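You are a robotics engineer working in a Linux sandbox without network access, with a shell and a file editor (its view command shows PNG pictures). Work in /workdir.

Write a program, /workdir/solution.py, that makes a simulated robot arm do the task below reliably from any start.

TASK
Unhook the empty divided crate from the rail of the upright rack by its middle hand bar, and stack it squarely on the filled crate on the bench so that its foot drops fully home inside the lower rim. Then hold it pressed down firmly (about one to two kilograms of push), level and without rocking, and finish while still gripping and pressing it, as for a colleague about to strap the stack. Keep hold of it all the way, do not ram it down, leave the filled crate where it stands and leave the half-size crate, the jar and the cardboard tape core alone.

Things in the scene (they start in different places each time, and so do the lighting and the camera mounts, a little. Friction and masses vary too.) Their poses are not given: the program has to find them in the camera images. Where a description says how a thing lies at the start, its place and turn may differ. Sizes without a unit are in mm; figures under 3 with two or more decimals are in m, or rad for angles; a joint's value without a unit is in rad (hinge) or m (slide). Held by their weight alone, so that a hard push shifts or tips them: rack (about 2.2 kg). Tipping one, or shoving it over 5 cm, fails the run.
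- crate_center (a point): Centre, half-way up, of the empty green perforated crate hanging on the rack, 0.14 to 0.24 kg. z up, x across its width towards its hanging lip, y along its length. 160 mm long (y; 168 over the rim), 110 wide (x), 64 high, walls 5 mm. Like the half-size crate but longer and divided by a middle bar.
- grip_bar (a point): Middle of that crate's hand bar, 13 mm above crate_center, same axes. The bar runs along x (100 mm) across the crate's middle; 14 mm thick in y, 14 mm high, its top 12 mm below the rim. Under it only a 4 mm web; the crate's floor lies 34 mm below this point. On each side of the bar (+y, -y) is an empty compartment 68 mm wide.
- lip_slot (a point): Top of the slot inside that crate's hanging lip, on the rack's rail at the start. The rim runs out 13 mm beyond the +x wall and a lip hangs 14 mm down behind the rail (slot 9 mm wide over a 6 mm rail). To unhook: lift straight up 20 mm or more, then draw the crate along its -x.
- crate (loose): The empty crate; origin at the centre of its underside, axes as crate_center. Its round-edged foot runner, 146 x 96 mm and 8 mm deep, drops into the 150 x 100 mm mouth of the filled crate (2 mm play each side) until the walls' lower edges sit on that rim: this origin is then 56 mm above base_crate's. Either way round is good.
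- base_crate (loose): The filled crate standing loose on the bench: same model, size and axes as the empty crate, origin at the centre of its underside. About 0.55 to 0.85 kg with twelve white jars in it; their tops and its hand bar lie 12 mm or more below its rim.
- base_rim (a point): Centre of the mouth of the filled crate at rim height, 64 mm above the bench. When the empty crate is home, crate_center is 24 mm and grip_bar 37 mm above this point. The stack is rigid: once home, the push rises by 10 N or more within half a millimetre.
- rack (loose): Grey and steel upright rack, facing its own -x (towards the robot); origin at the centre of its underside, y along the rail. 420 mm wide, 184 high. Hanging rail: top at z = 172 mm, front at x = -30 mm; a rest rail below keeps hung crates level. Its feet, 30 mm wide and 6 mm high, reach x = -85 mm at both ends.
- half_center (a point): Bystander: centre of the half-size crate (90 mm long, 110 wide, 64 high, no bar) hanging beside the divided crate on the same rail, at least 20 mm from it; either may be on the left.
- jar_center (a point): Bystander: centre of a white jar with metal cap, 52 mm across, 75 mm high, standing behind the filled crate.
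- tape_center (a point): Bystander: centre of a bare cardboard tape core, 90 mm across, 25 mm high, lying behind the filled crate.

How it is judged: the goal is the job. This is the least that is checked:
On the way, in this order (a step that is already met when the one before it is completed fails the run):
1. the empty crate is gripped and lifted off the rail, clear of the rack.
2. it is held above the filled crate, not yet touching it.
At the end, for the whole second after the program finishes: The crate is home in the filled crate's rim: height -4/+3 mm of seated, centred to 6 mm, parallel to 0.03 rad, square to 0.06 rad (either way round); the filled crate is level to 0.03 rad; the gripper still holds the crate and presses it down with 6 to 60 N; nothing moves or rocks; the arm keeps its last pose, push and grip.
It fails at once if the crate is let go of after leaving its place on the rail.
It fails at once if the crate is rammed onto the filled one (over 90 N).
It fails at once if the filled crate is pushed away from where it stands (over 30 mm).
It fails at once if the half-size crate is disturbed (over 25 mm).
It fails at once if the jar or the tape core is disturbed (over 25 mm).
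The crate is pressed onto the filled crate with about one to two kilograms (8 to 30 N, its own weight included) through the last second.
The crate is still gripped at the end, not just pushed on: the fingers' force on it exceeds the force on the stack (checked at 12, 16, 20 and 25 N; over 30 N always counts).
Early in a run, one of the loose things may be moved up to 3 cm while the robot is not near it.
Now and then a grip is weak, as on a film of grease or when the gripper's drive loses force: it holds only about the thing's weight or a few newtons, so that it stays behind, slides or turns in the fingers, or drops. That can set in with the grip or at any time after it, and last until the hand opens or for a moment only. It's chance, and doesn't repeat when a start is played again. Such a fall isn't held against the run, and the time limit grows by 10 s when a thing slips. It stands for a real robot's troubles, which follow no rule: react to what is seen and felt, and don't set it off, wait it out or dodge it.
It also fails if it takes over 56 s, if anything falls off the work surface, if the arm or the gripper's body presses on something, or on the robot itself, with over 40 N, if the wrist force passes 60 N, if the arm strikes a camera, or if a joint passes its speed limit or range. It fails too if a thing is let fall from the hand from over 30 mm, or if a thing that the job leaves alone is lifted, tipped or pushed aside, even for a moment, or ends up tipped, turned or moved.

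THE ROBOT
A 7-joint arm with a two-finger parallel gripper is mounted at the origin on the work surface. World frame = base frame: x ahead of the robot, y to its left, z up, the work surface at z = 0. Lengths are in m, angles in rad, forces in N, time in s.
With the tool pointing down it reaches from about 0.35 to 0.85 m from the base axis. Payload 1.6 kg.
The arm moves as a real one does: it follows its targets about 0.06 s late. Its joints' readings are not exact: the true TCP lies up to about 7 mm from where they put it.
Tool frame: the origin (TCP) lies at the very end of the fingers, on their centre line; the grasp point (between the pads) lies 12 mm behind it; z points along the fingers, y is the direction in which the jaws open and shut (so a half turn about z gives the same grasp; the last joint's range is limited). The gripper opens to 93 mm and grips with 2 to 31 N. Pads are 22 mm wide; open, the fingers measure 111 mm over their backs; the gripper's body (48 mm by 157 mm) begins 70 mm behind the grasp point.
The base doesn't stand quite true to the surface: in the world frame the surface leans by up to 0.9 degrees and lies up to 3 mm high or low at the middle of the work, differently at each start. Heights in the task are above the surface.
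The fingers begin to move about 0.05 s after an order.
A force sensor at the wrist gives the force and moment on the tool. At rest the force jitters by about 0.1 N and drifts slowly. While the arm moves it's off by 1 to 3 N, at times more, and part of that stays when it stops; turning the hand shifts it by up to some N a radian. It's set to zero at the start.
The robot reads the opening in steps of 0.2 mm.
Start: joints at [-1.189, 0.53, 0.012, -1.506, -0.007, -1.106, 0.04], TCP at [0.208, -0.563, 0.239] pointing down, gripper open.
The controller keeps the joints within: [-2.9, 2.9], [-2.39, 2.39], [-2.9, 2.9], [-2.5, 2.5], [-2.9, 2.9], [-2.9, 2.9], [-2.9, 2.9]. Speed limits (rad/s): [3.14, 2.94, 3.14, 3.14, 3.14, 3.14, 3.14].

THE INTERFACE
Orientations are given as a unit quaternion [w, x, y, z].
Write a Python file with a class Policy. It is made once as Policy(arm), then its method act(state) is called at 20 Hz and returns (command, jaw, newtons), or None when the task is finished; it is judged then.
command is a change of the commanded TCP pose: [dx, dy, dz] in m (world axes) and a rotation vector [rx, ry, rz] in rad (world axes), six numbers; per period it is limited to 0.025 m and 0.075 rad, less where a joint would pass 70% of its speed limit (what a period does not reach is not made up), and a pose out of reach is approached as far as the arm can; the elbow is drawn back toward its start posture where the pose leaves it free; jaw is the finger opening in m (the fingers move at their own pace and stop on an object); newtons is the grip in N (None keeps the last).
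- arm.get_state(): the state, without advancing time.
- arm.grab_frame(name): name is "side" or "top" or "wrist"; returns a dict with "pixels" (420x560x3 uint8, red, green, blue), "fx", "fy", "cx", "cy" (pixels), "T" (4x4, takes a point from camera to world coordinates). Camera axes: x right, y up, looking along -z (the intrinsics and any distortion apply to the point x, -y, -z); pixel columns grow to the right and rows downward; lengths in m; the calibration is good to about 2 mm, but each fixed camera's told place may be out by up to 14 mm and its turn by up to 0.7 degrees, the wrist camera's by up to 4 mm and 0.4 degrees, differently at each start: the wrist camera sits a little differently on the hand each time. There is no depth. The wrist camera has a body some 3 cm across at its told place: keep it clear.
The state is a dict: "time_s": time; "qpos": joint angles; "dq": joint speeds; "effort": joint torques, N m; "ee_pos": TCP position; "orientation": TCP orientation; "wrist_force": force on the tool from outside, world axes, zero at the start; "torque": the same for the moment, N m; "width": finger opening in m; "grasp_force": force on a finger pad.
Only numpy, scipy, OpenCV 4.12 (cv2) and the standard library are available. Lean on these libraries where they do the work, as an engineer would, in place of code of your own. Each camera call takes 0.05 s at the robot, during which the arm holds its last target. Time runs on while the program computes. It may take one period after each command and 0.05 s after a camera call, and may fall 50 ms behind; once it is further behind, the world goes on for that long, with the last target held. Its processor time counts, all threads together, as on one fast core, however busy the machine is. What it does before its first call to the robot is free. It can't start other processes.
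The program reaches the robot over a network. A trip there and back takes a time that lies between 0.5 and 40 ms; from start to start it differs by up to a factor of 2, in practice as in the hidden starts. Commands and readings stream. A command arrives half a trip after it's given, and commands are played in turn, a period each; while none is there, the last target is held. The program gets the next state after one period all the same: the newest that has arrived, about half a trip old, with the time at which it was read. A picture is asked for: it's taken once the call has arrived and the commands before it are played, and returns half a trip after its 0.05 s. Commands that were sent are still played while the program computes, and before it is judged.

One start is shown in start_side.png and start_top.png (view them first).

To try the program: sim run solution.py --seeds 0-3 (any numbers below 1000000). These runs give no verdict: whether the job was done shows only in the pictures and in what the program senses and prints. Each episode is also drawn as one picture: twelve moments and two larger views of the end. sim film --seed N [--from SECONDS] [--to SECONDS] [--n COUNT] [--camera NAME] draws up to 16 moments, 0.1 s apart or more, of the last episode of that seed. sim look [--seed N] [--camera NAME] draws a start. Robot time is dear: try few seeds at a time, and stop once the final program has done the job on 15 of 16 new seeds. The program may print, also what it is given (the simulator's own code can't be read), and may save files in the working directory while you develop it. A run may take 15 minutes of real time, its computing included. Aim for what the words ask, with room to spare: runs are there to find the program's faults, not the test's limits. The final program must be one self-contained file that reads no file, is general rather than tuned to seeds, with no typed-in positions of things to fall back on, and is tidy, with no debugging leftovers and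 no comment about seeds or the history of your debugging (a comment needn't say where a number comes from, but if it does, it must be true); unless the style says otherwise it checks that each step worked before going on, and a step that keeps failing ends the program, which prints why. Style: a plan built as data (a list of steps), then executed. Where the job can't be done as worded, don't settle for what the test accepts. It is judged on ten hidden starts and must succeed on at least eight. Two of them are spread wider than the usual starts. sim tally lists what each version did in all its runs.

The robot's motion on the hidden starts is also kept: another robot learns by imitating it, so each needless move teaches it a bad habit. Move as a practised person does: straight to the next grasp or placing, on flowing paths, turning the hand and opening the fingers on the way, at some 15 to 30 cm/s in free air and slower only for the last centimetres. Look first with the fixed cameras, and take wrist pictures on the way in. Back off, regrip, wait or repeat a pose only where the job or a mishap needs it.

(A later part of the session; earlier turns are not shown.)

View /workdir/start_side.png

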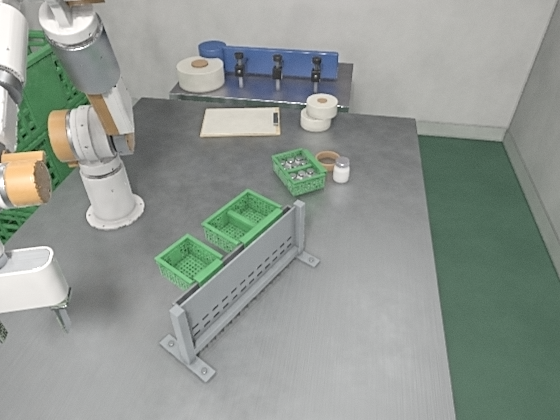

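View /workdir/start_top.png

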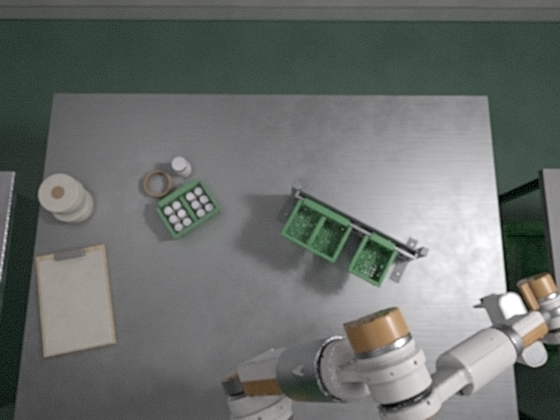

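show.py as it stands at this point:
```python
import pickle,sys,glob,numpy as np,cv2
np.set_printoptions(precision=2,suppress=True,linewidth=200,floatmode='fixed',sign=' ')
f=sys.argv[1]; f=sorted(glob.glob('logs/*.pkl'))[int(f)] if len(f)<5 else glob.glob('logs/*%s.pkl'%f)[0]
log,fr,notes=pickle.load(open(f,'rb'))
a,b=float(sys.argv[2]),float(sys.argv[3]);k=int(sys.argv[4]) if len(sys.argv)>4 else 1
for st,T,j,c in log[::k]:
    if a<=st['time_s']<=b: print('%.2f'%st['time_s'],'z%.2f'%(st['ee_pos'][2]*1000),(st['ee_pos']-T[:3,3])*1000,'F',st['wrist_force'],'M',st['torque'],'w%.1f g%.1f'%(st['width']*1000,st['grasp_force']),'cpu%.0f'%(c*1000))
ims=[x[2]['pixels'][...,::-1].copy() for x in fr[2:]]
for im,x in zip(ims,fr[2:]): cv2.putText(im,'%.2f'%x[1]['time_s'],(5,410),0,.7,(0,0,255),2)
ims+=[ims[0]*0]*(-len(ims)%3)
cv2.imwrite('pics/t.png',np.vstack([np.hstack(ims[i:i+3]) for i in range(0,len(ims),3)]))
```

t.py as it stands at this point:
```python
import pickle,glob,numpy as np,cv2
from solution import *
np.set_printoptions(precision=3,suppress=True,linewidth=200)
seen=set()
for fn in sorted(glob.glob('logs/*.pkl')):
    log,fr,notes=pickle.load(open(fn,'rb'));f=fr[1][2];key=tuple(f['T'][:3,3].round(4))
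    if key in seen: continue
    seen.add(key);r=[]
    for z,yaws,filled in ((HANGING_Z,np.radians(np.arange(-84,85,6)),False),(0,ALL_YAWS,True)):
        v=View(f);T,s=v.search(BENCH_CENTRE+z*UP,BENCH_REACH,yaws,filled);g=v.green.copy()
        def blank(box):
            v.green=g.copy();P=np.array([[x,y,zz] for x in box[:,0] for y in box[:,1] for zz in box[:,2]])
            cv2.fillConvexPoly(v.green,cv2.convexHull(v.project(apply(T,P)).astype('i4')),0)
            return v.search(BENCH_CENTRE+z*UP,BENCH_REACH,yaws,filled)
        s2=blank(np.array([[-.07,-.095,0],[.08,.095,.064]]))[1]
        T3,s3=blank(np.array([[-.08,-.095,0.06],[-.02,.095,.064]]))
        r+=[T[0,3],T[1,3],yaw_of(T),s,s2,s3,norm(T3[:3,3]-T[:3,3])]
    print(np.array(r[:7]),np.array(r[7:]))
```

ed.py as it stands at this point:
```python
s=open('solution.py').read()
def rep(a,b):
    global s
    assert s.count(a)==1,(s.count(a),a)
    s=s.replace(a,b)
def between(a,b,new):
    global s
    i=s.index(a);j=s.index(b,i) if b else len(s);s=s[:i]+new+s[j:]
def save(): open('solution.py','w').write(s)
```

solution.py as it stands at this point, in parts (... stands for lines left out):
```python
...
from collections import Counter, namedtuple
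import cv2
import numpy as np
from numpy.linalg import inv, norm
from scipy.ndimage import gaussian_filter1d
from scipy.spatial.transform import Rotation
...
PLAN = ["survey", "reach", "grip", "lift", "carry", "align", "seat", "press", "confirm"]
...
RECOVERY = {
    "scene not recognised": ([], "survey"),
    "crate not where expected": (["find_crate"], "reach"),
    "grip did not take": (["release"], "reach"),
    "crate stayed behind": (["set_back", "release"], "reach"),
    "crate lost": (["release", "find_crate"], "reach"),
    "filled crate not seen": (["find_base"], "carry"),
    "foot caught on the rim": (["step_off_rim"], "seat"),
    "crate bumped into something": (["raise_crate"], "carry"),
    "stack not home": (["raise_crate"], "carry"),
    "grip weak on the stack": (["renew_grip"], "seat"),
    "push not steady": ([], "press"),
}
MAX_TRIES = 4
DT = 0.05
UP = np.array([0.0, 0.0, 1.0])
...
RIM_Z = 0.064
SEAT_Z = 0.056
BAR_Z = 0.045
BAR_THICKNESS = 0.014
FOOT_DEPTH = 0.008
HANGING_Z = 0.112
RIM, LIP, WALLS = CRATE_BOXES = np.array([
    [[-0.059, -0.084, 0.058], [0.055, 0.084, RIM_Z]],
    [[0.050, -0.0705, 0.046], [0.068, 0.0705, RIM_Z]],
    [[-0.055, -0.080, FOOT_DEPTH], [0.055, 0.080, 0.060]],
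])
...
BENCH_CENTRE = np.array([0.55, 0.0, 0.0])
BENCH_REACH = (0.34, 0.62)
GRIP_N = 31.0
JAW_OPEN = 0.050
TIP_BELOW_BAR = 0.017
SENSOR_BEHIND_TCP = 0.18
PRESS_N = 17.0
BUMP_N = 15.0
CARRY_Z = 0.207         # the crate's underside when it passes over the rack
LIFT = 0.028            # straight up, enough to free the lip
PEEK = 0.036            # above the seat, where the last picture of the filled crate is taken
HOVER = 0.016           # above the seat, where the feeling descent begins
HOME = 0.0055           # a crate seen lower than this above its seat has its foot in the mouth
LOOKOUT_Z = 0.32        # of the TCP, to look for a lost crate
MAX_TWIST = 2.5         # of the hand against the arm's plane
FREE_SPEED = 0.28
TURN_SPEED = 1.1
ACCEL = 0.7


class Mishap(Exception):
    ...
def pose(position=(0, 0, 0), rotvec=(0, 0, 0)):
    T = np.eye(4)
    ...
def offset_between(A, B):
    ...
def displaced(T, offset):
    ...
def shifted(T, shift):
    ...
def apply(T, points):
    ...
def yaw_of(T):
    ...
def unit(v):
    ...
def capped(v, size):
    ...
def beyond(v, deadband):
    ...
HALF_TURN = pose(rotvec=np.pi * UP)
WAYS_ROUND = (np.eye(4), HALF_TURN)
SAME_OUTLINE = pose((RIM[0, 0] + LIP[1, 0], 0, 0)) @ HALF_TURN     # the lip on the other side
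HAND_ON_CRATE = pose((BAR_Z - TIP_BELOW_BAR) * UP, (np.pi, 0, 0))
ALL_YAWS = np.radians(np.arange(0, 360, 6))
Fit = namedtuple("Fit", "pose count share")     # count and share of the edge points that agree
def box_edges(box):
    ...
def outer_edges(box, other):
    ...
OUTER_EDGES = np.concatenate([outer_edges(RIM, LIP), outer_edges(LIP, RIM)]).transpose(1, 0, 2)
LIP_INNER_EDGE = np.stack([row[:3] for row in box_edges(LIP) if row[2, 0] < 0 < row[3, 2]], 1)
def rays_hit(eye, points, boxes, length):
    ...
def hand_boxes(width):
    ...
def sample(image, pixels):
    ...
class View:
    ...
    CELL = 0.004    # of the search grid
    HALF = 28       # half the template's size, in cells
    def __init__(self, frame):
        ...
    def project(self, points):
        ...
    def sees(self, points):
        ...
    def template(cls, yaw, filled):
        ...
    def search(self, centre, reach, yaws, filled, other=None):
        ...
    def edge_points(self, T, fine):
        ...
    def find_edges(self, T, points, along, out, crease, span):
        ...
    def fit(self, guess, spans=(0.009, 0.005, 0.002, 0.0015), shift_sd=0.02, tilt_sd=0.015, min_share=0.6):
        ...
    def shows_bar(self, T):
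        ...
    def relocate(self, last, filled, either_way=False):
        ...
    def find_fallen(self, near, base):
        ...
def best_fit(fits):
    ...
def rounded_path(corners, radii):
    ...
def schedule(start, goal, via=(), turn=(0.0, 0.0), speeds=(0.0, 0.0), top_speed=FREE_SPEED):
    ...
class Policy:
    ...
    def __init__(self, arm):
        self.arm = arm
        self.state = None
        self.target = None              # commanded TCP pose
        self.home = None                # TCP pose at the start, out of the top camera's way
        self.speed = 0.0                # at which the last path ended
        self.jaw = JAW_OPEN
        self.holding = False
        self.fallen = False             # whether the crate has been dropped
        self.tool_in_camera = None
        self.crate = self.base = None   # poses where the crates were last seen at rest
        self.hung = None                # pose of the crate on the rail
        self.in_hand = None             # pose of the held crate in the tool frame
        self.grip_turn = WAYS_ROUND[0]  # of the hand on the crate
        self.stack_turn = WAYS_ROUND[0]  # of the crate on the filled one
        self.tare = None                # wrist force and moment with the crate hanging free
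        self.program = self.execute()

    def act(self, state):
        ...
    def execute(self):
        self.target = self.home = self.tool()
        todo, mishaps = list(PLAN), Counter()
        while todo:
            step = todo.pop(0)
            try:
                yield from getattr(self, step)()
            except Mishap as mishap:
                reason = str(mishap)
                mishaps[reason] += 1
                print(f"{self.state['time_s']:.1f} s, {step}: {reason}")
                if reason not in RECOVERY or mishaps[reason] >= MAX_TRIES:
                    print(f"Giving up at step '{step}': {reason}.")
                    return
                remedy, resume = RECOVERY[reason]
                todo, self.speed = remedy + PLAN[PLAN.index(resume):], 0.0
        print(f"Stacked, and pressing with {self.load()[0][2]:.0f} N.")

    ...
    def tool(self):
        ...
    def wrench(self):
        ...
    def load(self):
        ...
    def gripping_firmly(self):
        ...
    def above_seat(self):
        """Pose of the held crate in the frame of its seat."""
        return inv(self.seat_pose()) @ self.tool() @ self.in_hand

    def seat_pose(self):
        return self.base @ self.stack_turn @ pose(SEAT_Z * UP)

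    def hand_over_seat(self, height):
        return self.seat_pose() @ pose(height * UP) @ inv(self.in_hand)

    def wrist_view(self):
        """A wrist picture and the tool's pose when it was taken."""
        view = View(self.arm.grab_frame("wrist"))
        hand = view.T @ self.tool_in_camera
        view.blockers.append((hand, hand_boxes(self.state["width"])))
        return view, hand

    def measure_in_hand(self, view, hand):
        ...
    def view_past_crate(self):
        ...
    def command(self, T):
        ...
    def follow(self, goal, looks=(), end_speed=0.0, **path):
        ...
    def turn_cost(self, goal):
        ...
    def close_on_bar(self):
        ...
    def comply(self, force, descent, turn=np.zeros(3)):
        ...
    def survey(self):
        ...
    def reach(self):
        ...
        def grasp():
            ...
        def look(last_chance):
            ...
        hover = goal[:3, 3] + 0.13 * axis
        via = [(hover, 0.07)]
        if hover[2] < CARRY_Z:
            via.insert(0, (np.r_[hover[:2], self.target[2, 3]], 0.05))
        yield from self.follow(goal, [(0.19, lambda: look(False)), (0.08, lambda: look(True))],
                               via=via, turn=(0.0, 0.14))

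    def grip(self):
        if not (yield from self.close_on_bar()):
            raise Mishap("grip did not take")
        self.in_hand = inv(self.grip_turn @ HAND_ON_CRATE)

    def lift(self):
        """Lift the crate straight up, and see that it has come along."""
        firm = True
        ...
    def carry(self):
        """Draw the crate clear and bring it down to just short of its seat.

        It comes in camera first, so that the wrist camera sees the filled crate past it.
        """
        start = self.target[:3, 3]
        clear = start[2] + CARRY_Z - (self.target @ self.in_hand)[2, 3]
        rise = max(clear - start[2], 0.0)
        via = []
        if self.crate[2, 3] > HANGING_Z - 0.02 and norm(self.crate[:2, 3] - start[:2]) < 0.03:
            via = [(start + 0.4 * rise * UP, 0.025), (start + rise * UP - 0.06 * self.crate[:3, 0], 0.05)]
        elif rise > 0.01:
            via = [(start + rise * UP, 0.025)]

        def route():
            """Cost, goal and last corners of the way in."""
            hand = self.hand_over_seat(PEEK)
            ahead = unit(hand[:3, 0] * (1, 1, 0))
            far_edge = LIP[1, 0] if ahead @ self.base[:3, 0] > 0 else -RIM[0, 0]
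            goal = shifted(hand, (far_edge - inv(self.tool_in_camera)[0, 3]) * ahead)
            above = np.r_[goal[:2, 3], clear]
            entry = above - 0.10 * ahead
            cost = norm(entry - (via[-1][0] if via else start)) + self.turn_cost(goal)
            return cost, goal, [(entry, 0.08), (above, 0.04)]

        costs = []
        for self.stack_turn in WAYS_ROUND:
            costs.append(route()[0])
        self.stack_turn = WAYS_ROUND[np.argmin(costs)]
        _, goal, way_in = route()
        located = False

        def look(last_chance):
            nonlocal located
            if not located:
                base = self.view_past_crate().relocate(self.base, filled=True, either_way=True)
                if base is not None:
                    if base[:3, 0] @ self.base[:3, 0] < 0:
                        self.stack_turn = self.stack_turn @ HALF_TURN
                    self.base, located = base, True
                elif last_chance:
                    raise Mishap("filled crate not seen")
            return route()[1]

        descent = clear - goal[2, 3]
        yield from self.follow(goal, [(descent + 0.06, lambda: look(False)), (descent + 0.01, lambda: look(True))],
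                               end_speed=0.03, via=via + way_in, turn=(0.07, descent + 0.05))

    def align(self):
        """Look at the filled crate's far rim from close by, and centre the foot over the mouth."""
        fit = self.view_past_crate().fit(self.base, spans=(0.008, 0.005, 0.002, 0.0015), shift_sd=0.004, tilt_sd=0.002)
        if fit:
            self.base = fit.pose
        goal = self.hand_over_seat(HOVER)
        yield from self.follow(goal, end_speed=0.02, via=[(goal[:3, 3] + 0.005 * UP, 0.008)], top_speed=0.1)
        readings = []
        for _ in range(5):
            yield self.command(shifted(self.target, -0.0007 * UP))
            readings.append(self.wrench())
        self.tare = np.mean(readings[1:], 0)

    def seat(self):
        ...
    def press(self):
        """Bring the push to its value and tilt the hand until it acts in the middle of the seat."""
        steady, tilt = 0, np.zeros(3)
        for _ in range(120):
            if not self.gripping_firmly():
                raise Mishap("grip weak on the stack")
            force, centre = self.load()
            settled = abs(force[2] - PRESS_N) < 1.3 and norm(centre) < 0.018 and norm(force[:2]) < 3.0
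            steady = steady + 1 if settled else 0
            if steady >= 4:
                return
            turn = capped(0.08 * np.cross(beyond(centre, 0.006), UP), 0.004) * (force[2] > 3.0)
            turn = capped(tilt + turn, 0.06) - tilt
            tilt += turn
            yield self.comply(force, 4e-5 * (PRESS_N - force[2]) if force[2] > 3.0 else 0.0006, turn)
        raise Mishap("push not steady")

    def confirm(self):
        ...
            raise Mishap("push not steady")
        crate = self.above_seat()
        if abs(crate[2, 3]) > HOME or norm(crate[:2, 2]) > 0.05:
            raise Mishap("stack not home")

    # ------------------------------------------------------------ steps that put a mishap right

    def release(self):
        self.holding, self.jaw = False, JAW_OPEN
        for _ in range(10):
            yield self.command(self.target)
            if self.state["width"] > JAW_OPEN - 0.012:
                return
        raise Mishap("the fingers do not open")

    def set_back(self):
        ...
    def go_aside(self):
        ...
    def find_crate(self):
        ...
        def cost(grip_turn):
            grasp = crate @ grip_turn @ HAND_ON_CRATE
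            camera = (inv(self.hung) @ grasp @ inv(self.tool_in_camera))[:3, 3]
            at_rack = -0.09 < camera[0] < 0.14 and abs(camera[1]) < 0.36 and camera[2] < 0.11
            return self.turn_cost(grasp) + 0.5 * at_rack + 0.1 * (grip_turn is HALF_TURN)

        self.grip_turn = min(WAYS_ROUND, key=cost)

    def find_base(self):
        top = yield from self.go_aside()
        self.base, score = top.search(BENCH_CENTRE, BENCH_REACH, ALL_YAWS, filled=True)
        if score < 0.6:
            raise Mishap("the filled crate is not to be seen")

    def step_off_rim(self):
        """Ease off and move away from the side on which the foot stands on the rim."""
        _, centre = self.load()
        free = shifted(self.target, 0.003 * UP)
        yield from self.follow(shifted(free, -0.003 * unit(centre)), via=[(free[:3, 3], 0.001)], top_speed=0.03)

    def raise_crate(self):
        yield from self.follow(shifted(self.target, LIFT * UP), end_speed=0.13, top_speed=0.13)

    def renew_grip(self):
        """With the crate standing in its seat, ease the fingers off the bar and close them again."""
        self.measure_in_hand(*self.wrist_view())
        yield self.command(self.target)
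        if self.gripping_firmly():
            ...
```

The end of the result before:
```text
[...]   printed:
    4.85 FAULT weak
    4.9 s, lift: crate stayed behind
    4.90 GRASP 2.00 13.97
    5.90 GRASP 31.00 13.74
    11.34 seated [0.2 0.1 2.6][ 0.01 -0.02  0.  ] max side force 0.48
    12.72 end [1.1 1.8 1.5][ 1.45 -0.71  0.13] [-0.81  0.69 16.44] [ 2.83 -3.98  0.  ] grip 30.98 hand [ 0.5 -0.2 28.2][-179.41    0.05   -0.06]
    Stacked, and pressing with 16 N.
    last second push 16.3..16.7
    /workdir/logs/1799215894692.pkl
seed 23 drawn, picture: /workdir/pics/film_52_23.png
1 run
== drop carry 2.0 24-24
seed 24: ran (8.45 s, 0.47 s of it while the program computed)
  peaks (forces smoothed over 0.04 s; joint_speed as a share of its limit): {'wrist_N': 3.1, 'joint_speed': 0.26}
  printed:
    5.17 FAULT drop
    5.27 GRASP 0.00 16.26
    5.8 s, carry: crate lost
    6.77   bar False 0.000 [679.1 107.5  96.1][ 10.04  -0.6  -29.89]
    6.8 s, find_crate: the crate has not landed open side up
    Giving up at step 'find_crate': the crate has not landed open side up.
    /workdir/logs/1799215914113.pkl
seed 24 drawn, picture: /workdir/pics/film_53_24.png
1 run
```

```bash
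cd /workdir; python3 show.py 914113 0 0
```

View /workdir/pics/film_53_24.png

View /workdir/pics/t.png

```text
0.00 z238.49 [ 0.00  0.00  0.00] F [ 0.00  0.00  0.00] M [-0.00  0.00 -0.00] w93.2 g0.0 cpu193
```

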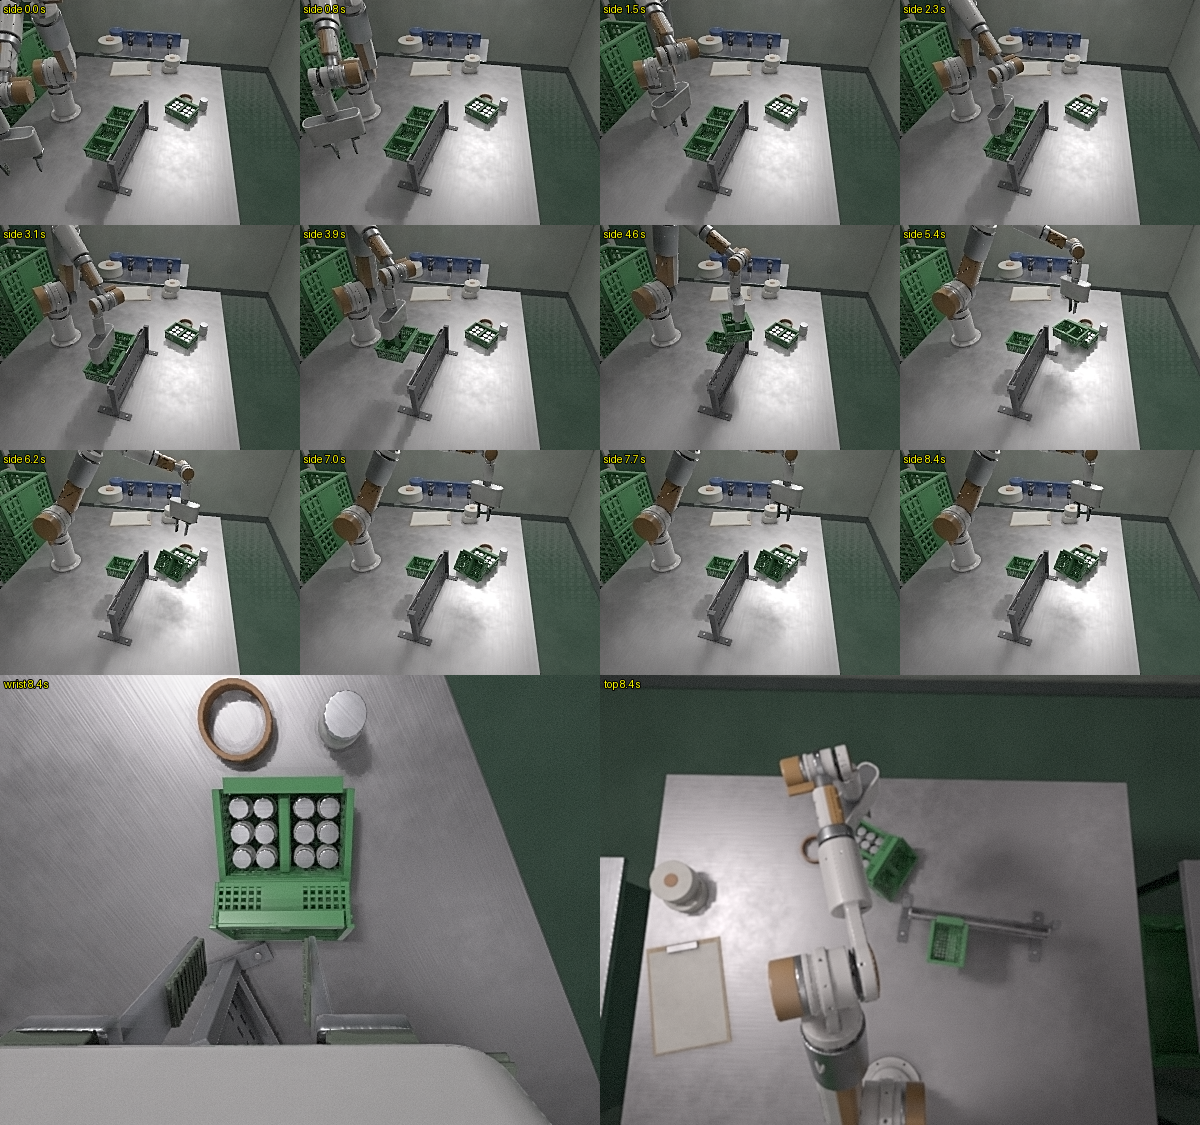

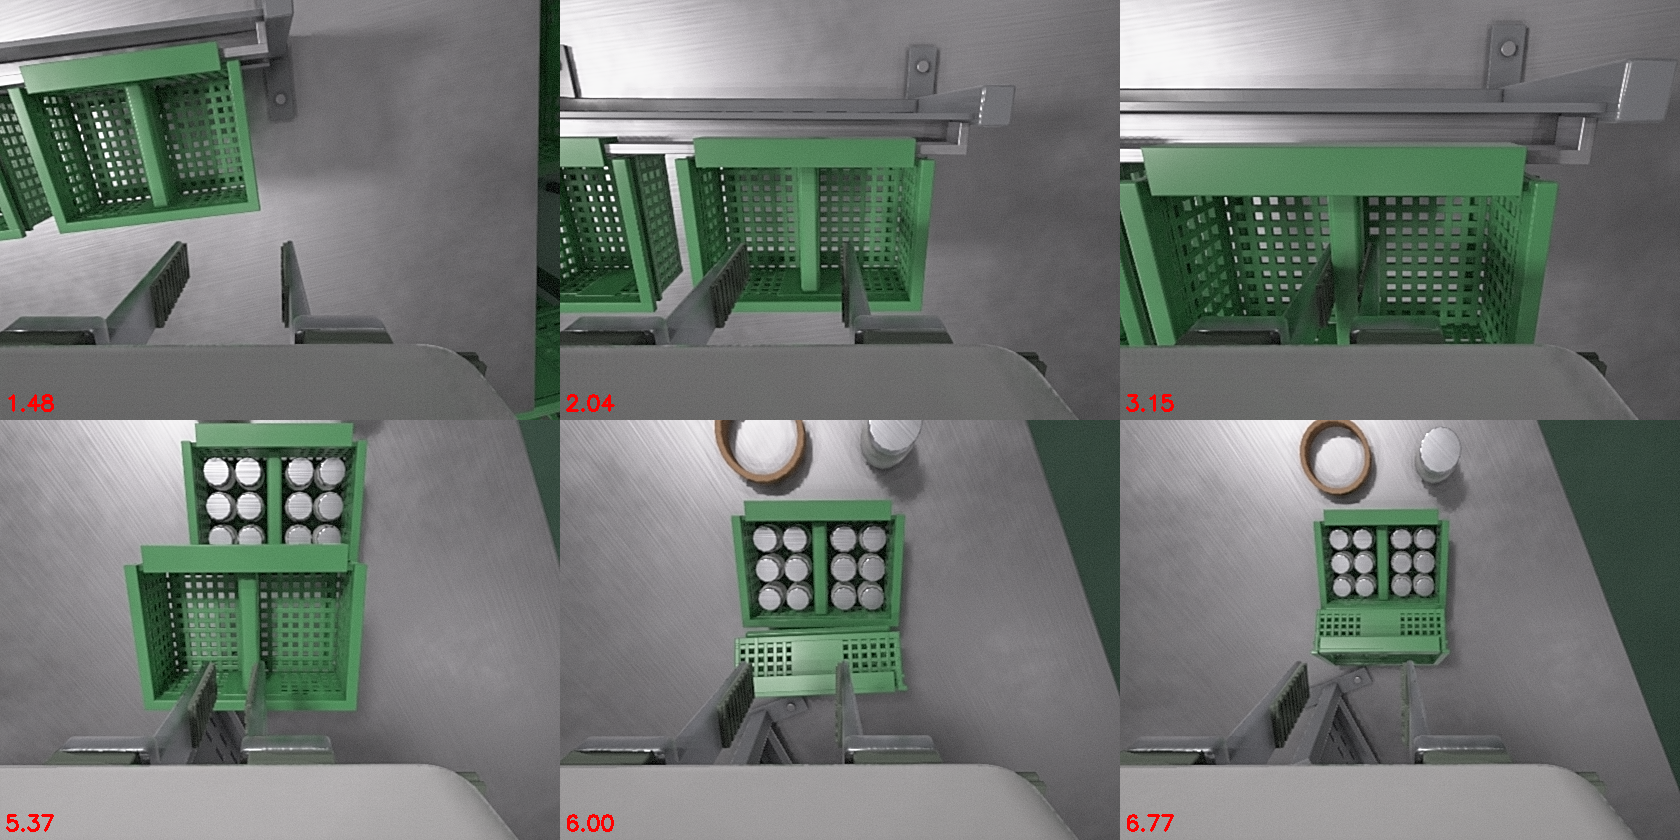

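```bash
cd /workdir; cat > t.py <<'E'
import pickle,glob,numpy as np
np.set_printoptions(precision=2,suppress=True,linewidth=200)
R=[]
for fn in sorted(glob.glob('logs/*.pkl'))[15:]:
    log,fr,notes=pickle.load(open(fn,'rb'))
    q=np.array([l[0]['qpos'] for l in log]);p=np.array([l[0]['ee_pos'] for l in log]);r=np.hypot(*p[:,:2].T);i=r.argmin()
    t=[float(n.split()[0]) for n in notes if n.endswith(' align')]
    e=[(l[0]['ee_pos']-l[1][:3,3])*1000 for l in log if t and l[0]['time_s']>=t[0]-.01][:1]
    print(fn[-10:],'rmin %.3f z %.3f rmax %.3f'%(r[i],p[i,2],r.max()),q[i,3].round(2),abs(q).max(0),e)
E
python3 t.py
```

```text
185654.pkl rmin 0.384 z 0.256 rmax 0.754 -2.07 [1.19 0.91 0.32 2.07 0.18 1.37 2.39] [array([0.23, 1.3 , 5.82])]
206871.pkl rmin 0.501 z 0.238 rmax 0.636 -1.86 [1.19 0.65 0.36 1.86 0.18 1.17 1.04] [array([-0.77, -2.73,  4.53])]
207934.pkl rmin 0.528 z 0.235 rmax 0.621 -1.78 [1.19 0.72 0.35 1.78 0.19 1.14 0.87] [array([-1.18, -2.59,  3.23])]
208795.pkl rmin 0.436 z 0.239 rmax 0.607 -1.96 [1.19 0.7  0.36 1.96 0.2  1.11 0.71] [array([-1.57, -2.79,  3.73])]
215169.pkl rmin 0.370 z 0.256 rmax 0.674 -2.11 [1.19 0.81 0.35 2.11 0.16 1.14 1.23] [array([-3.5, -0.8,  3.8])]
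226927.pkl rmin 0.478 z 0.236 rmax 0.600 -1.91 [1.19 0.68 0.37 1.91 0.21 1.11 1.05] [array([-1.03, -2.56,  4.65])]
228632.pkl rmin 0.380 z 0.259 rmax 0.648 -2.09 [1.19 0.79 0.36 2.09 0.14 1.11 0.42] [array([-2.5 ,  2.1 ,  3.21])]
230345.pkl rmin 0.448 z 0.259 rmax 0.639 -1.93 [1.19 0.74 0.27 1.96 0.14 1.11 0.24] [array([-2.49, -1.39,  4.5 ])]
237343.pkl rmin 0.398 z 0.227 rmax 0.717 -2.08 [1.19 0.87 0.33 2.13 0.2  1.24 0.78] [array([-1.41, -2.  ,  2.92])]
373574.pkl rmin 0.448 z 0.235 rmax 0.662 -1.93 [1.19 0.8  0.27 1.93 0.12 1.12 0.7 ] [array([-3.13,  0.84,  3.89])]
399033.pkl rmin 0.501 z 0.238 rmax 0.636 -1.86 [1.19 0.65 0.36 1.86 0.18 1.17 1.03] [array([-0.72, -2.69,  4.64])]
425820.pkl rmin 0.436 z 0.239 rmax 0.611 -1.96 [1.19 0.71 0.36 1.97 0.21 1.11 0.72] [array([-1.57, -2.82,  3.77])]
564140.pkl rmin 0.466 z 0.270 rmax 0.618 -1.81 [1.19 0.74 0.3  1.84 0.16 1.2  1.87] []
585057.pkl rmin 0.458 z 0.270 rmax 0.600 -1.85 [1.19 0.57 0.31 1.9  0.17 1.2  1.06] []
612567.pkl rmin 0.349 z 0.202 rmax 0.649 -2.17 [1.19 0.79 0.36 2.33 0.18 1.11 0.42] [array([-2.01,  2.82,  4.01])]
652445.pkl rmin 0.448 z 0.259 rmax 0.639 -1.93 [1.19 0.72 0.27 1.95 0.11 1.11 0.25] [array([-2.57, -1.35,  4.25])]
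690488.pkl rmin 0.398 z 0.227 rmax 0.718 -2.09 [1.19 0.89 0.33 2.13 0.2  1.35 0.85] [array([-1.33, -1.15, -0.49])]
784522.pkl rmin 0.419 z 0.231 rmax 0.600 -2.02 [1.19 0.69 0.28 2.02 0.16 1.18 1.06] [array([-1.04, -3.15,  4.45])]
808368.pkl rmin 0.411 z 0.236 rmax 0.708 -2.05 [1.19 0.86 0.39 2.05 0.24 1.2  0.42] [array([-1.64, -3.73,  3.2 ])]
831872.pkl rmin 0.393 z 0.258 rmax 0.628 -2.05 [1.19 0.75 0.3  2.05 0.14 1.11 0.93] [array([-2.41,  0.92,  3.94])]
866575.pkl rmin 0.370 z 0.321 rmax 0.648 -1.91 [1.19 0.77 0.45 1.98 0.19 1.32 0.29] [array([-2.14, -1.42,  5.33])]
894692.pkl rmin 0.334 z 0.257 rmax 0.631 -2.19 [1.19 0.76 0.43 2.19 0.2  1.15 1.33] [array([-1.45,  2.88,  2.55])]
914113.pkl rmin 0.441 z 0.235 rmax 0.671 -1.96 [1.19 0.62 0.35 1.97 0.21 1.38 0.79] []
```

```bash
cd /workdir; python3 - <<'E'
from ed import *
rep("MAX_TWIST = 2.5 ","MAX_TWIST = 2.35")
rep('''        print(f"Stacked, and pressing with {self.load()[0][2]:.0f} N.")
''','''        force, centre = self.load()
        print(f"Stacked, {1000 * self.above_seat()[2, 3]:+.1f} mm from the seat as seen. Pressing with {force[2]:.1f} N, "
              f"{1000 * norm(centre):.0f} mm off centre; gripping with {self.state['grasp_force']:.0f} N.")
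''')
between("        def route():","        located = False",'''        def route(stack_turn):
            """Cost, goal and last corners of the way in. At the goal the camera is above the far rim."""
            hand = self.base @ stack_turn @ pose((SEAT_Z + PEEK) * UP) @ inv(self.in_hand)
            ahead = unit(hand[:3, 0] * (1, 1, 0))
            far_edge = LIP[1, 0] if ahead @ self.base[:3, 0] > 0 else -RIM[0, 0]
            goal = shifted(hand, (far_edge - inv(self.tool_in_camera)[0, 3]) * ahead)
            above = np.r_[goal[:2, 3], clear]
            entry = above - 0.10 * ahead
            cost = norm(entry - (via[-1][0] if via else start)) + self.turn_cost(goal)
            return cost, goal, [(entry, 0.08), (above, 0.04)]

        self.stack_turn = min(WAYS_ROUND, key=lambda way: route(way)[0])
        _, goal, way_in = route(self.stack_turn)
''')
rep("return route()[1]","return route(self.stack_turn)[1]")
between("    def hand_over_seat","    def wrist_view","")
rep("goal = self.hand_over_seat(HOVER)","goal = self.seat_pose() @ pose(HOVER * UP) @ inv(self.in_hand)")
between("        self.state = None\n","        self.program =",'''        self.state = None
        self.target = None                  # commanded TCP pose
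        self.home = None                    # TCP pose at the start, out of the top camera's way
        self.speed = 0.0                    # at which the last path ended
        self.jaw = JAW_OPEN
        self.holding = False
        self.fallen = False                 # whether the crate has been dropped
        self.tool_in_camera = None
        self.crate = self.base = None       # poses where the two crates were last seen at rest
        self.hung = None                    # pose of the crate on the rail
        self.in_hand = None                 # pose of the held crate in the tool frame
        self.grip_turn = WAYS_ROUND[0]      # of the hand on the crate
        self.stack_turn = WAYS_ROUND[0]     # of the crate on the filled one
        self.tare = None                    # wrist force and moment with the crate hanging free
''')
rep('''    def find_base(self):
''','''    def find_base(self):
        """Look for the filled crate again with the top camera."""
''')
rep('''    def grip(self):
''','''    def grip(self):
        """Close the fingers on the bar."""
''')
rep('''    def raise_crate(self):
''','''    def raise_crate(self):
        """Lift the crate off whatever it touches."""
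''')
rep('''    def release(self):
''','''    def release(self):
        """Open the fingers after a grip that failed."""
''')
rep('''"""Look at the filled crate's far rim from close by, and centre the foot over the mouth."""''','''"""Look at the far rim from close by, centre the foot over the mouth and zero the force on the way down."""''')
save()
E
awk 'length>120{print FILENAME": "FNR}' solution.py; python3 -m pyflakes solution.py; sed -n '1,75p;/^class Policy/,$p' solution.py
```

```text
solution.py: 442
"""Unhook the empty divided crate, stack it on the filled one and hold it pressed down.

The top camera finds both crates roughly. Wrist pictures taken on the way in give their exact
poses, and the pose of the crate in the hand. The wrist force guides the foot home, levels the
crate and sets the push. PLAN lists the steps and RECOVERY what is done after each kind of mishap.
"""
from collections import Counter, namedtuple

import cv2
import numpy as np
from numpy.linalg import inv, norm
from scipy.ndimage import gaussian_filter1d
from scipy.spatial.transform import Rotation

cv2.setNumThreads(1)

PLAN = ["survey", "reach", "grip", "lift", "carry", "align", "seat", "press", "confirm"]

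# Mishap: (steps that put it right, step of the plan to go on from).
RECOVERY = {
    "scene not recognised": ([], "survey"),
    "crate not where expected": (["find_crate"], "reach"),
    "grip did not take": (["release"], "reach"),
    "crate stayed behind": (["set_back", "release"], "reach"),
    "crate lost": (["release", "find_crate"], "reach"),
    "filled crate not seen": (["find_base"], "carry"),
    "foot caught on the rim": (["step_off_rim"], "seat"),
    "crate bumped into something": (["raise_crate"], "carry"),
    "stack not home": (["raise_crate"], "carry"),
    "grip weak on the stack": (["renew_grip"], "seat"),
    "push not steady": ([], "press"),
}
MAX_TRIES = 4

DT = 0.05
UP = np.array([0.0, 0.0, 1.0])

# The crate in its own frame (origin at the centre of the underside); boxes are (low, high) corners.
RIM_Z = 0.064
SEAT_Z = 0.056
BAR_Z = 0.045
BAR_THICKNESS = 0.014
FOOT_DEPTH = 0.008
HANGING_Z = 0.112
RIM, LIP, WALLS = CRATE_BOXES = np.array([
    [[-0.059, -0.084, 0.058], [0.055, 0.084, RIM_Z]],
    [[0.050, -0.0705, 0.046], [0.068, 0.0705, RIM_Z]],
    [[-0.055, -0.080, FOOT_DEPTH], [0.055, 0.080, 0.060]],
])

# Middle and half size of the part of the bench that is searched.
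BENCH_CENTRE = np.array([0.55, 0.0, 0.0])
BENCH_REACH = (0.34, 0.62)

GRIP_N = 31.0
JAW_OPEN = 0.050
TIP_BELOW_BAR = 0.017
SENSOR_BEHIND_TCP = 0.18
PRESS_N = 17.0
BUMP_N = 15.0
CARRY_Z = 0.207         # the crate's underside when it passes over the rack
LIFT = 0.028            # straight up, enough to free the lip
PEEK = 0.036            # above the seat, where the last picture of the filled crate is taken
HOVER = 0.016           # above the seat, where the feeling descent begins
HOME = 0.0055           # a crate seen lower than this above its seat has its foot in the mouth
LOOKOUT_Z = 0.32        # of the TCP, to look for a lost crate
MAX_TWIST = 2.35        # of the hand against the arm's plane
FREE_SPEED = 0.28
TURN_SPEED = 1.1
ACCEL = 0.7


class Mishap(Exception):
    """A step did not work. The message is a key of RECOVERY, or else the reason to give up."""

class Policy:
    """Runs PLAN. Each step is a generator that yields one command per period and raises Mishap if it fails."""

    def __init__(self, arm):
        self.arm = arm
        self.state = None
        self.target = None                  # commanded TCP pose
        self.home = None                    # TCP pose at the start, out of the top camera's way
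        self.speed = 0.0                    # at which the last path ended
        self.jaw = JAW_OPEN
        self.holding = False
        self.fallen = False                 # whether the crate has been dropped
        self.tool_in_camera = None
        self.crate = self.base = None       # poses where the two crates were last seen at rest
        self.hung = None                    # pose of the crate on the rail
        self.in_hand = None                 # pose of the held crate in the tool frame
        self.grip_turn = WAYS_ROUND[0]      # of the hand on the crate
        self.stack_turn = WAYS_ROUND[0]     # of the crate on the filled one
        self.tare = None                    # wrist force and moment with the crate hanging free
        self.program = self.execute()

    def act(self, state):
        self.state = state
        return next(self.program, None)

    def execute(self):
        self.target = self.home = self.tool()
        todo, mishaps = list(PLAN), Counter()
        while todo:
            step = todo.pop(0)
            try:
                yield from getattr(self, step)()
            except Mishap as mishap:
                reason = str(mishap)
                mishaps[reason] += 1
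                print(f"{self.state['time_s']:.1f} s, {step}: {reason}")
                if reason not in RECOVERY or mishaps[reason] >= MAX_TRIES:
                    print(f"Giving up at step '{step}': {reason}.")
                    return
                remedy, resume = RECOVERY[reason]
                todo, self.speed = remedy + PLAN[PLAN.index(resume):], 0.0
        force, centre = self.load()
        print(f"Stacked, {1000 * self.above_seat()[2, 3]:+.1f} mm from the seat as seen. Pressing with {force[2]:.1f} N, "
              f"{1000 * norm(centre):.0f} mm off centre; gripping with {self.state['grasp_force']:.0f} N.")

    # ------------------------------------------------------------ sensing

    def tool(self):
        return pose(self.state["ee_pos"], Rotation.from_quat(self.state["orientation"], scalar_first=True).as_rotvec())

    def wrench(self):
        return np.r_[self.state["wrist_force"], self.state["torque"]]

    def load(self):
        """Force of the filled crate on the held one, and where it acts, from the middle of the seat."""
        force, moment = np.split(self.wrench() - self.tare, 2)
        tool = self.tool()
        lever = apply(tool, -SENSOR_BEHIND_TCP * UP) - apply(tool @ self.in_hand, FOOT_DEPTH * UP)
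        return force, np.cross(UP, moment + np.cross(lever, force)) / max(force[2], 3.0)

    def gripping_firmly(self):
        return self.state["grasp_force"] > 0.8 * GRIP_N

    def above_seat(self):
        """Pose of the held crate in the frame of its seat."""
        return inv(self.seat_pose()) @ self.tool() @ self.in_hand

    def seat_pose(self):
        return self.base @ self.stack_turn @ pose(SEAT_Z * UP)

    def wrist_view(self):
        """A wrist picture and the tool's pose when it was taken."""
        view = View(self.arm.grab_frame("wrist"))
        hand = view.T @ self.tool_in_camera
        view.blockers.append((hand, hand_boxes(self.state["width"])))
        return view, hand

    def measure_in_hand(self, view, hand):
        """Update the crate's pose in the hand; it may have slid or swung."""
        fit = (view.fit(hand @ self.in_hand, spans=(0.003, 0.0015), tilt_sd=0.03, min_share=0.7)
               or view.fit(hand @ self.in_hand, tilt_sd=0.05))
        if not fit and norm(self.crate[:3, 3] - hand[:3, 3]) < 0.07:
            fit = view.fit(self.crate, tilt_sd=0.05)
        if not fit:
            bar = pose(BAR_Z * UP)
            nominal = hand @ inv(self.grip_turn @ HAND_ON_CRATE) @ bar
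            fit = best_fit(view.fit(nominal @ pose(-slide * UP, (0, swing, 0)) @ inv(bar),
                                    spans=(0.012, 0.008, 0.005, 0.002, 0.0015), tilt_sd=0.15)
                           for slide in (-0.014, 0.0, 0.014) for swing in (-0.4, -0.2, 0.0, 0.2, 0.4))
        if fit:
            self.in_hand = inv(hand) @ fit.pose

    def view_past_crate(self):
        """A wrist picture with the held crate measured in it and masked."""
        view, hand = self.wrist_view()
        self.measure_in_hand(view, hand)
        view.blockers.append((hand @ self.in_hand, CRATE_BOXES))
        return view

    # ------------------------------------------------------------ moving

    def command(self, T):
        """The command toward TCP pose T, given only while a held crate is still between the fingers."""
        if self.holding and self.state["width"] < BAR_THICKNESS - 0.005:
            raise Mishap("crate lost")
        step = offset_between(self.target, T)
        step = np.r_[capped(step[:3], 0.024), capped(step[3:], 0.072)]
        self.target = displaced(self.target, step)
        return step, self.jaw, GRIP_N

    def follow(self, goal, looks=(), end_speed=0.0, **path):
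        """Move to goal. Each look is (distance left, function); the function returns the goal anew."""
        looks = list(looks)
        wanted, eased, correction = np.zeros((3, 6))
        for T, left in schedule(self.target, goal, speeds=(self.speed, end_speed), **path):
            eased += 0.45 * (wanted - eased)
            correction += 0.45 * (eased - correction)
            T = displaced(T, correction)
            if self.state["wrist_force"] @ unit(self.target[:3, 3] - T[:3, 3]) > BUMP_N:
                raise Mishap("crate bumped into something" if self.holding else "crate not where expected")
            yield self.command(T)
            if looks and left <= looks[0][0]:
                wanted = offset_between(goal, looks.pop(0)[1]())
        self.speed = end_speed
        if norm(wanted - correction) > 0.0005:
            yield self.command(displaced(goal, wanted))

    def turn_cost(self, goal):
        """Path length that turning the hand to goal is worth; prohibitive beyond the last joint's range."""
        turn = offset_between(self.target, goal)[5]
        twist = yaw_of(self.target) + turn - np.arctan2(goal[1, 3], goal[0, 3])
        return 0.1 * abs(turn) + (abs(twist) > MAX_TWIST)

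    def close_on_bar(self):
        """Close the fingers. Returns whether they grip the bar firmly."""
        self.jaw = 0.0
        for _ in range(14):
            yield self.command(self.target)
            if self.gripping_firmly() and abs(self.state["width"] - BAR_THICKNESS) < 0.003:
                self.holding = True
                break
        return self.holding

    def comply(self, force, descent, turn=np.zeros(3)):
        """The command that goes down by descent, gives way to side forces and turns about the seat."""
        give = capped(7e-5 * beyond(force[:2], 0.6), 0.0004)
        lever = self.target[:3, 3] - apply(self.target @ self.in_hand, FOOT_DEPTH * UP)
        return self.command(displaced(self.target, np.r_[np.r_[give, -descent] + np.cross(turn, lever), turn]))

    # ------------------------------------------------------------ steps of the plan

    def survey(self):
        """Find both crates roughly with the top camera."""
        self.tool_in_camera = inv(self.arm.grab_frame("wrist")["T"]) @ self.tool()
        top = View(self.arm.grab_frame("top"))
        self.crate, crate_score = top.search(BENCH_CENTRE + HANGING_Z * UP, BENCH_REACH,
                                             np.radians(np.arange(-84, 85, 6)), filled=False)
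        self.base, base_score = top.search(BENCH_CENTRE, BENCH_REACH, ALL_YAWS, filled=True, other=self.crate)
        yield self.command(self.target)
        if min(crate_score, base_score) < 0.6:
            raise Mishap("scene not recognised")
        self.hung = self.crate

    def reach(self):
        """Come down with the fingers on either side of the hand bar, looking on the way."""
        def grasp():
            return self.crate @ self.grip_turn @ HAND_ON_CRATE

        def look(last_chance):
            view, _ = self.wrist_view()
            fit = view.fit(self.crate, tilt_sd=0.03) if last_chance else None
            crate = fit.pose if fit else view.relocate(self.crate, filled=False)
            if crate is not None:
                self.crate = crate
            if last_chance and crate is None:
                raise Mishap("crate not where expected")
            if last_chance and self.fallen and not view.shows_bar(crate):
                raise Mishap("the crate has not landed open side up")
            return grasp()

        self.jaw = JAW_OPEN
        goal = grasp()
        axis = self.crate[:3, 2]
        away = self.target[:3, 3] - goal[:3, 3]
        if norm(np.cross(away, axis)) < 0.015 and norm(away) < 0.09:
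            yield from self.follow(look(True), top_speed=0.1)
            return
        hover = goal[:3, 3] + 0.13 * axis
        via = [(hover, 0.07)]
        if hover[2] < CARRY_Z:
            via.insert(0, (np.r_[hover[:2], self.target[2, 3]], 0.05))
        yield from self.follow(goal, [(0.19, lambda: look(False)), (0.08, lambda: look(True))],
                               via=via, turn=(0.0, 0.14))

    def grip(self):
        """Close the fingers on the bar."""
        if not (yield from self.close_on_bar()):
            raise Mishap("grip did not take")
        self.in_hand = inv(self.grip_turn @ HAND_ON_CRATE)

    def lift(self):
        """Lift the crate straight up, and see that it has come along."""
        firm = True
        for command in self.follow(shifted(self.target, LIFT * self.crate[:3, 2]), end_speed=0.13, top_speed=0.13):
            yield command
            firm = self.gripping_firmly()
            if not firm:
                break
        depth = self.in_hand[2, 3]
        self.measure_in_hand(*self.wrist_view())
        if not firm or self.in_hand[2, 3] - depth > 0.005:
            raise Mishap("crate stayed behind")

    def carry(self):
        """Draw the crate clear and bring it down to just short of its seat.

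        It comes in camera first, so that the wrist camera sees the filled crate past it.
        """
        start = self.target[:3, 3]
        clear = start[2] + CARRY_Z - (self.target @ self.in_hand)[2, 3]
        rise = max(clear - start[2], 0.0)
        via = []
        if self.crate[2, 3] > HANGING_Z - 0.02 and norm(self.crate[:2, 3] - start[:2]) < 0.03:
            via = [(start + 0.4 * rise * UP, 0.025), (start + rise * UP - 0.06 * self.crate[:3, 0], 0.05)]
        elif rise > 0.01:
            via = [(start + rise * UP, 0.025)]

        def route(stack_turn):
            """Cost, goal and last corners of the way in. At the goal the camera is above the far rim."""
            hand = self.base @ stack_turn @ pose((SEAT_Z + PEEK) * UP) @ inv(self.in_hand)
            ahead = unit(hand[:3, 0] * (1, 1, 0))
            far_edge = LIP[1, 0] if ahead @ self.base[:3, 0] > 0 else -RIM[0, 0]
            goal = shifted(hand, (far_edge - inv(self.tool_in_camera)[0, 3]) * ahead)
            above = np.r_[goal[:2, 3], clear]
            entry = above - 0.10 * ahead
            cost = norm(entry - (via[-1][0] if via else start)) + self.turn_cost(goal)
            return cost, goal, [(entry, 0.08), (above, 0.04)]

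        self.stack_turn = min(WAYS_ROUND, key=lambda way: route(way)[0])
        _, goal, way_in = route(self.stack_turn)
        located = False

        def look(last_chance):
            nonlocal located
            if not located:
                base = self.view_past_crate().relocate(self.base, filled=True, either_way=True)
                if base is not None:
                    if base[:3, 0] @ self.base[:3, 0] < 0:
                        self.stack_turn = self.stack_turn @ HALF_TURN
                    self.base, located = base, True
                elif last_chance:
                    raise Mishap("filled crate not seen")
            return route(self.stack_turn)[1]

        descent = clear - goal[2, 3]
        yield from self.follow(goal, [(descent + 0.06, lambda: look(False)), (descent + 0.01, lambda: look(True))],
                               end_speed=0.03, via=via + way_in, turn=(0.07, descent + 0.05))

    def align(self):
        """Look at the far rim from close by, centre the foot over the mouth and zero the force on the way down."""
        fit = self.view_past_crate().fit(self.base, spans=(0.008, 0.005, 0.002, 0.0015), shift_sd=0.004, tilt_sd=0.002)
        if fit:
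            self.base = fit.pose
        goal = self.seat_pose() @ pose(HOVER * UP) @ inv(self.in_hand)
        yield from self.follow(goal, end_speed=0.02, via=[(goal[:3, 3] + 0.005 * UP, 0.008)], top_speed=0.1)
        readings = []
        for _ in range(5):
            yield self.command(shifted(self.target, -0.0007 * UP))
            readings.append(self.wrench())
        self.tare = np.mean(readings[1:], 0)

    def seat(self):
        """Let the foot down into the mouth, giving way sideways, until the crate bears on something."""
        self.speed = 0.0
        caught = 0
        for _ in range(120):
            force, _ = self.load()
            height = self.above_seat()[2, 3]
            if height < HOME and force[2] > 3.0:
                return
            if height < 0 and not self.gripping_firmly():
                raise Mishap("grip weak on the stack")
            caught = caught + 1 if force[2] > 3.0 else 0
            if caught > 12:
                self.measure_in_hand(*self.wrist_view())
                if self.above_seat()[2, 3] < HOME:
                    return
                raise Mishap("foot caught on the rim")
            yield self.comply(force, np.clip(1.2e-4 * (6.0 - force[2]), -0.0002, 0.0007))
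        raise Mishap("stack not home")

    def press(self):
        """Bring the push to its value and tilt the hand until it acts in the middle of the seat."""
        steady, tilt = 0, np.zeros(3)
        for _ in range(120):
            if not self.gripping_firmly():
                raise Mishap("grip weak on the stack")
            force, centre = self.load()
            settled = abs(force[2] - PRESS_N) < 1.3 and norm(centre) < 0.018 and norm(force[:2]) < 3.0
            steady = steady + 1 if settled else 0
            if steady >= 4:
                return
            turn = capped(0.08 * np.cross(beyond(centre, 0.006), UP), 0.004) * (force[2] > 3.0)
            turn = capped(tilt + turn, 0.06) - tilt
            tilt += turn
            yield self.comply(force, 4e-5 * (PRESS_N - force[2]) if force[2] > 3.0 else 0.0006, turn)
        raise Mishap("push not steady")

    def confirm(self):
        """With the arm still, see that the crate is home and feel that grip and push last."""
        self.measure_in_hand(*self.wrist_view())
        pushes = []
        for _ in range(8):
            yield self.command(self.target)
            pushes.append(self.load()[0][2])
        if not self.gripping_firmly():
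            raise Mishap("grip weak on the stack")
        early, late = np.median(np.reshape(pushes, (2, -1)), axis=1)
        if abs(late - PRESS_N) > 3.0 or abs(late - early) > 1.0:
            raise Mishap("push not steady")
        crate = self.above_seat()
        if abs(crate[2, 3]) > HOME or norm(crate[:2, 2]) > 0.05:
            raise Mishap("stack not home")

    # ------------------------------------------------------------ steps that put a mishap right

    def release(self):
        """Open the fingers after a grip that failed."""
        self.holding, self.jaw = False, JAW_OPEN
        for _ in range(10):
            yield self.command(self.target)
            if self.state["width"] > JAW_OPEN - 0.012:
                return
        raise Mishap("the fingers do not open")

    def set_back(self):
        """Lower the crate by as much as it has come up."""
        yield self.command(self.target)
        raised = (self.target @ self.in_hand)[2, 3] - self.crate[2, 3]
        if raised > 0.006:
            yield from self.follow(shifted(self.target, -min(raised, LIFT) * self.crate[:3, 2]), top_speed=0.06)

    def go_aside(self):
        """Take the arm out of the top camera's way. Returns that camera's picture."""
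        corners = [np.r_[T[:2, 3], LOOKOUT_Z] for T in (self.target, self.home)]
        yield from self.follow(shifted(self.home, corners[1] - self.home[:3, 3]), via=[(corners[0], 0.03)],
                               turn=(0.1, 0.0))
        return View(self.arm.grab_frame("top"))

    def find_crate(self):
        """Look for the crate where it last was, then below the hand, then over the whole bench."""
        fit = self.wrist_view()[0].fit(self.crate)
        if fit and fit.share > 0.75:
            self.crate = fit.pose
            return
        lookout = pose(np.r_[self.target[:2, 3], LOOKOUT_Z], yaw_of(self.target) * UP) @ pose(rotvec=(np.pi, 0, 0))
        yield from self.follow(lookout)
        view, _ = self.wrist_view()
        crate = view.find_fallen(lookout[:3, 3], self.base)
        if crate is not None and not view.shows_bar(crate):
            raise Mishap("the crate has not landed open side up")
        if crate is None:
            top = yield from self.go_aside()
            crate, score = max((top.search(BENCH_CENTRE + height * UP, BENCH_REACH, ALL_YAWS, False, self.base)
                                for height in (0.0, HANGING_Z)), key=lambda match: match[1])
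            if score < 0.85:
                raise Mishap("the crate is not to be seen open side up")
        self.crate, self.fallen = crate, True

        def cost(grip_turn):
            grasp = crate @ grip_turn @ HAND_ON_CRATE
            camera = (inv(self.hung) @ grasp @ inv(self.tool_in_camera))[:3, 3]
            at_rack = -0.09 < camera[0] < 0.14 and abs(camera[1]) < 0.36 and camera[2] < 0.11
            return self.turn_cost(grasp) + 0.5 * at_rack + 0.1 * (grip_turn is HALF_TURN)

        self.grip_turn = min(WAYS_ROUND, key=cost)

    def find_base(self):
        """Look for the filled crate again with the top camera."""
        top = yield from self.go_aside()
        self.base, score = top.search(BENCH_CENTRE, BENCH_REACH, ALL_YAWS, filled=True)
        if score < 0.6:
            raise Mishap("the filled crate is not to be seen")

    def step_off_rim(self):
        """Ease off and move away from the side on which the foot stands on the rim."""
        _, centre = self.load()
        free = shifted(self.target, 0.003 * UP)
        yield from self.follow(shifted(free, -0.003 * unit(centre)), via=[(free[:3, 3], 0.001)], top_speed=0.03)

    def raise_crate(self):
        """Lift the crate off whatever it touches."""
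        yield from self.follow(shifted(self.target, LIFT * UP), end_speed=0.13, top_speed=0.13)

    def renew_grip(self):
        """With the crate standing in its seat, ease the fingers off the bar and close them again."""
        self.measure_in_hand(*self.wrist_view())
        yield self.command(self.target)
        if self.gripping_firmly():
            return
        crate = self.tool() @ self.in_hand
        self.holding, self.jaw = False, BAR_THICKNESS + 0.014
        for _ in range(3):
            yield self.command(self.target)
        yield from self.follow(crate @ self.grip_turn @ HAND_ON_CRATE, top_speed=0.1)
        if not (yield from self.close_on_bar()):
            raise Mishap("grip weak on the stack")
        self.in_hand = inv(self.tool()) @ crate
```

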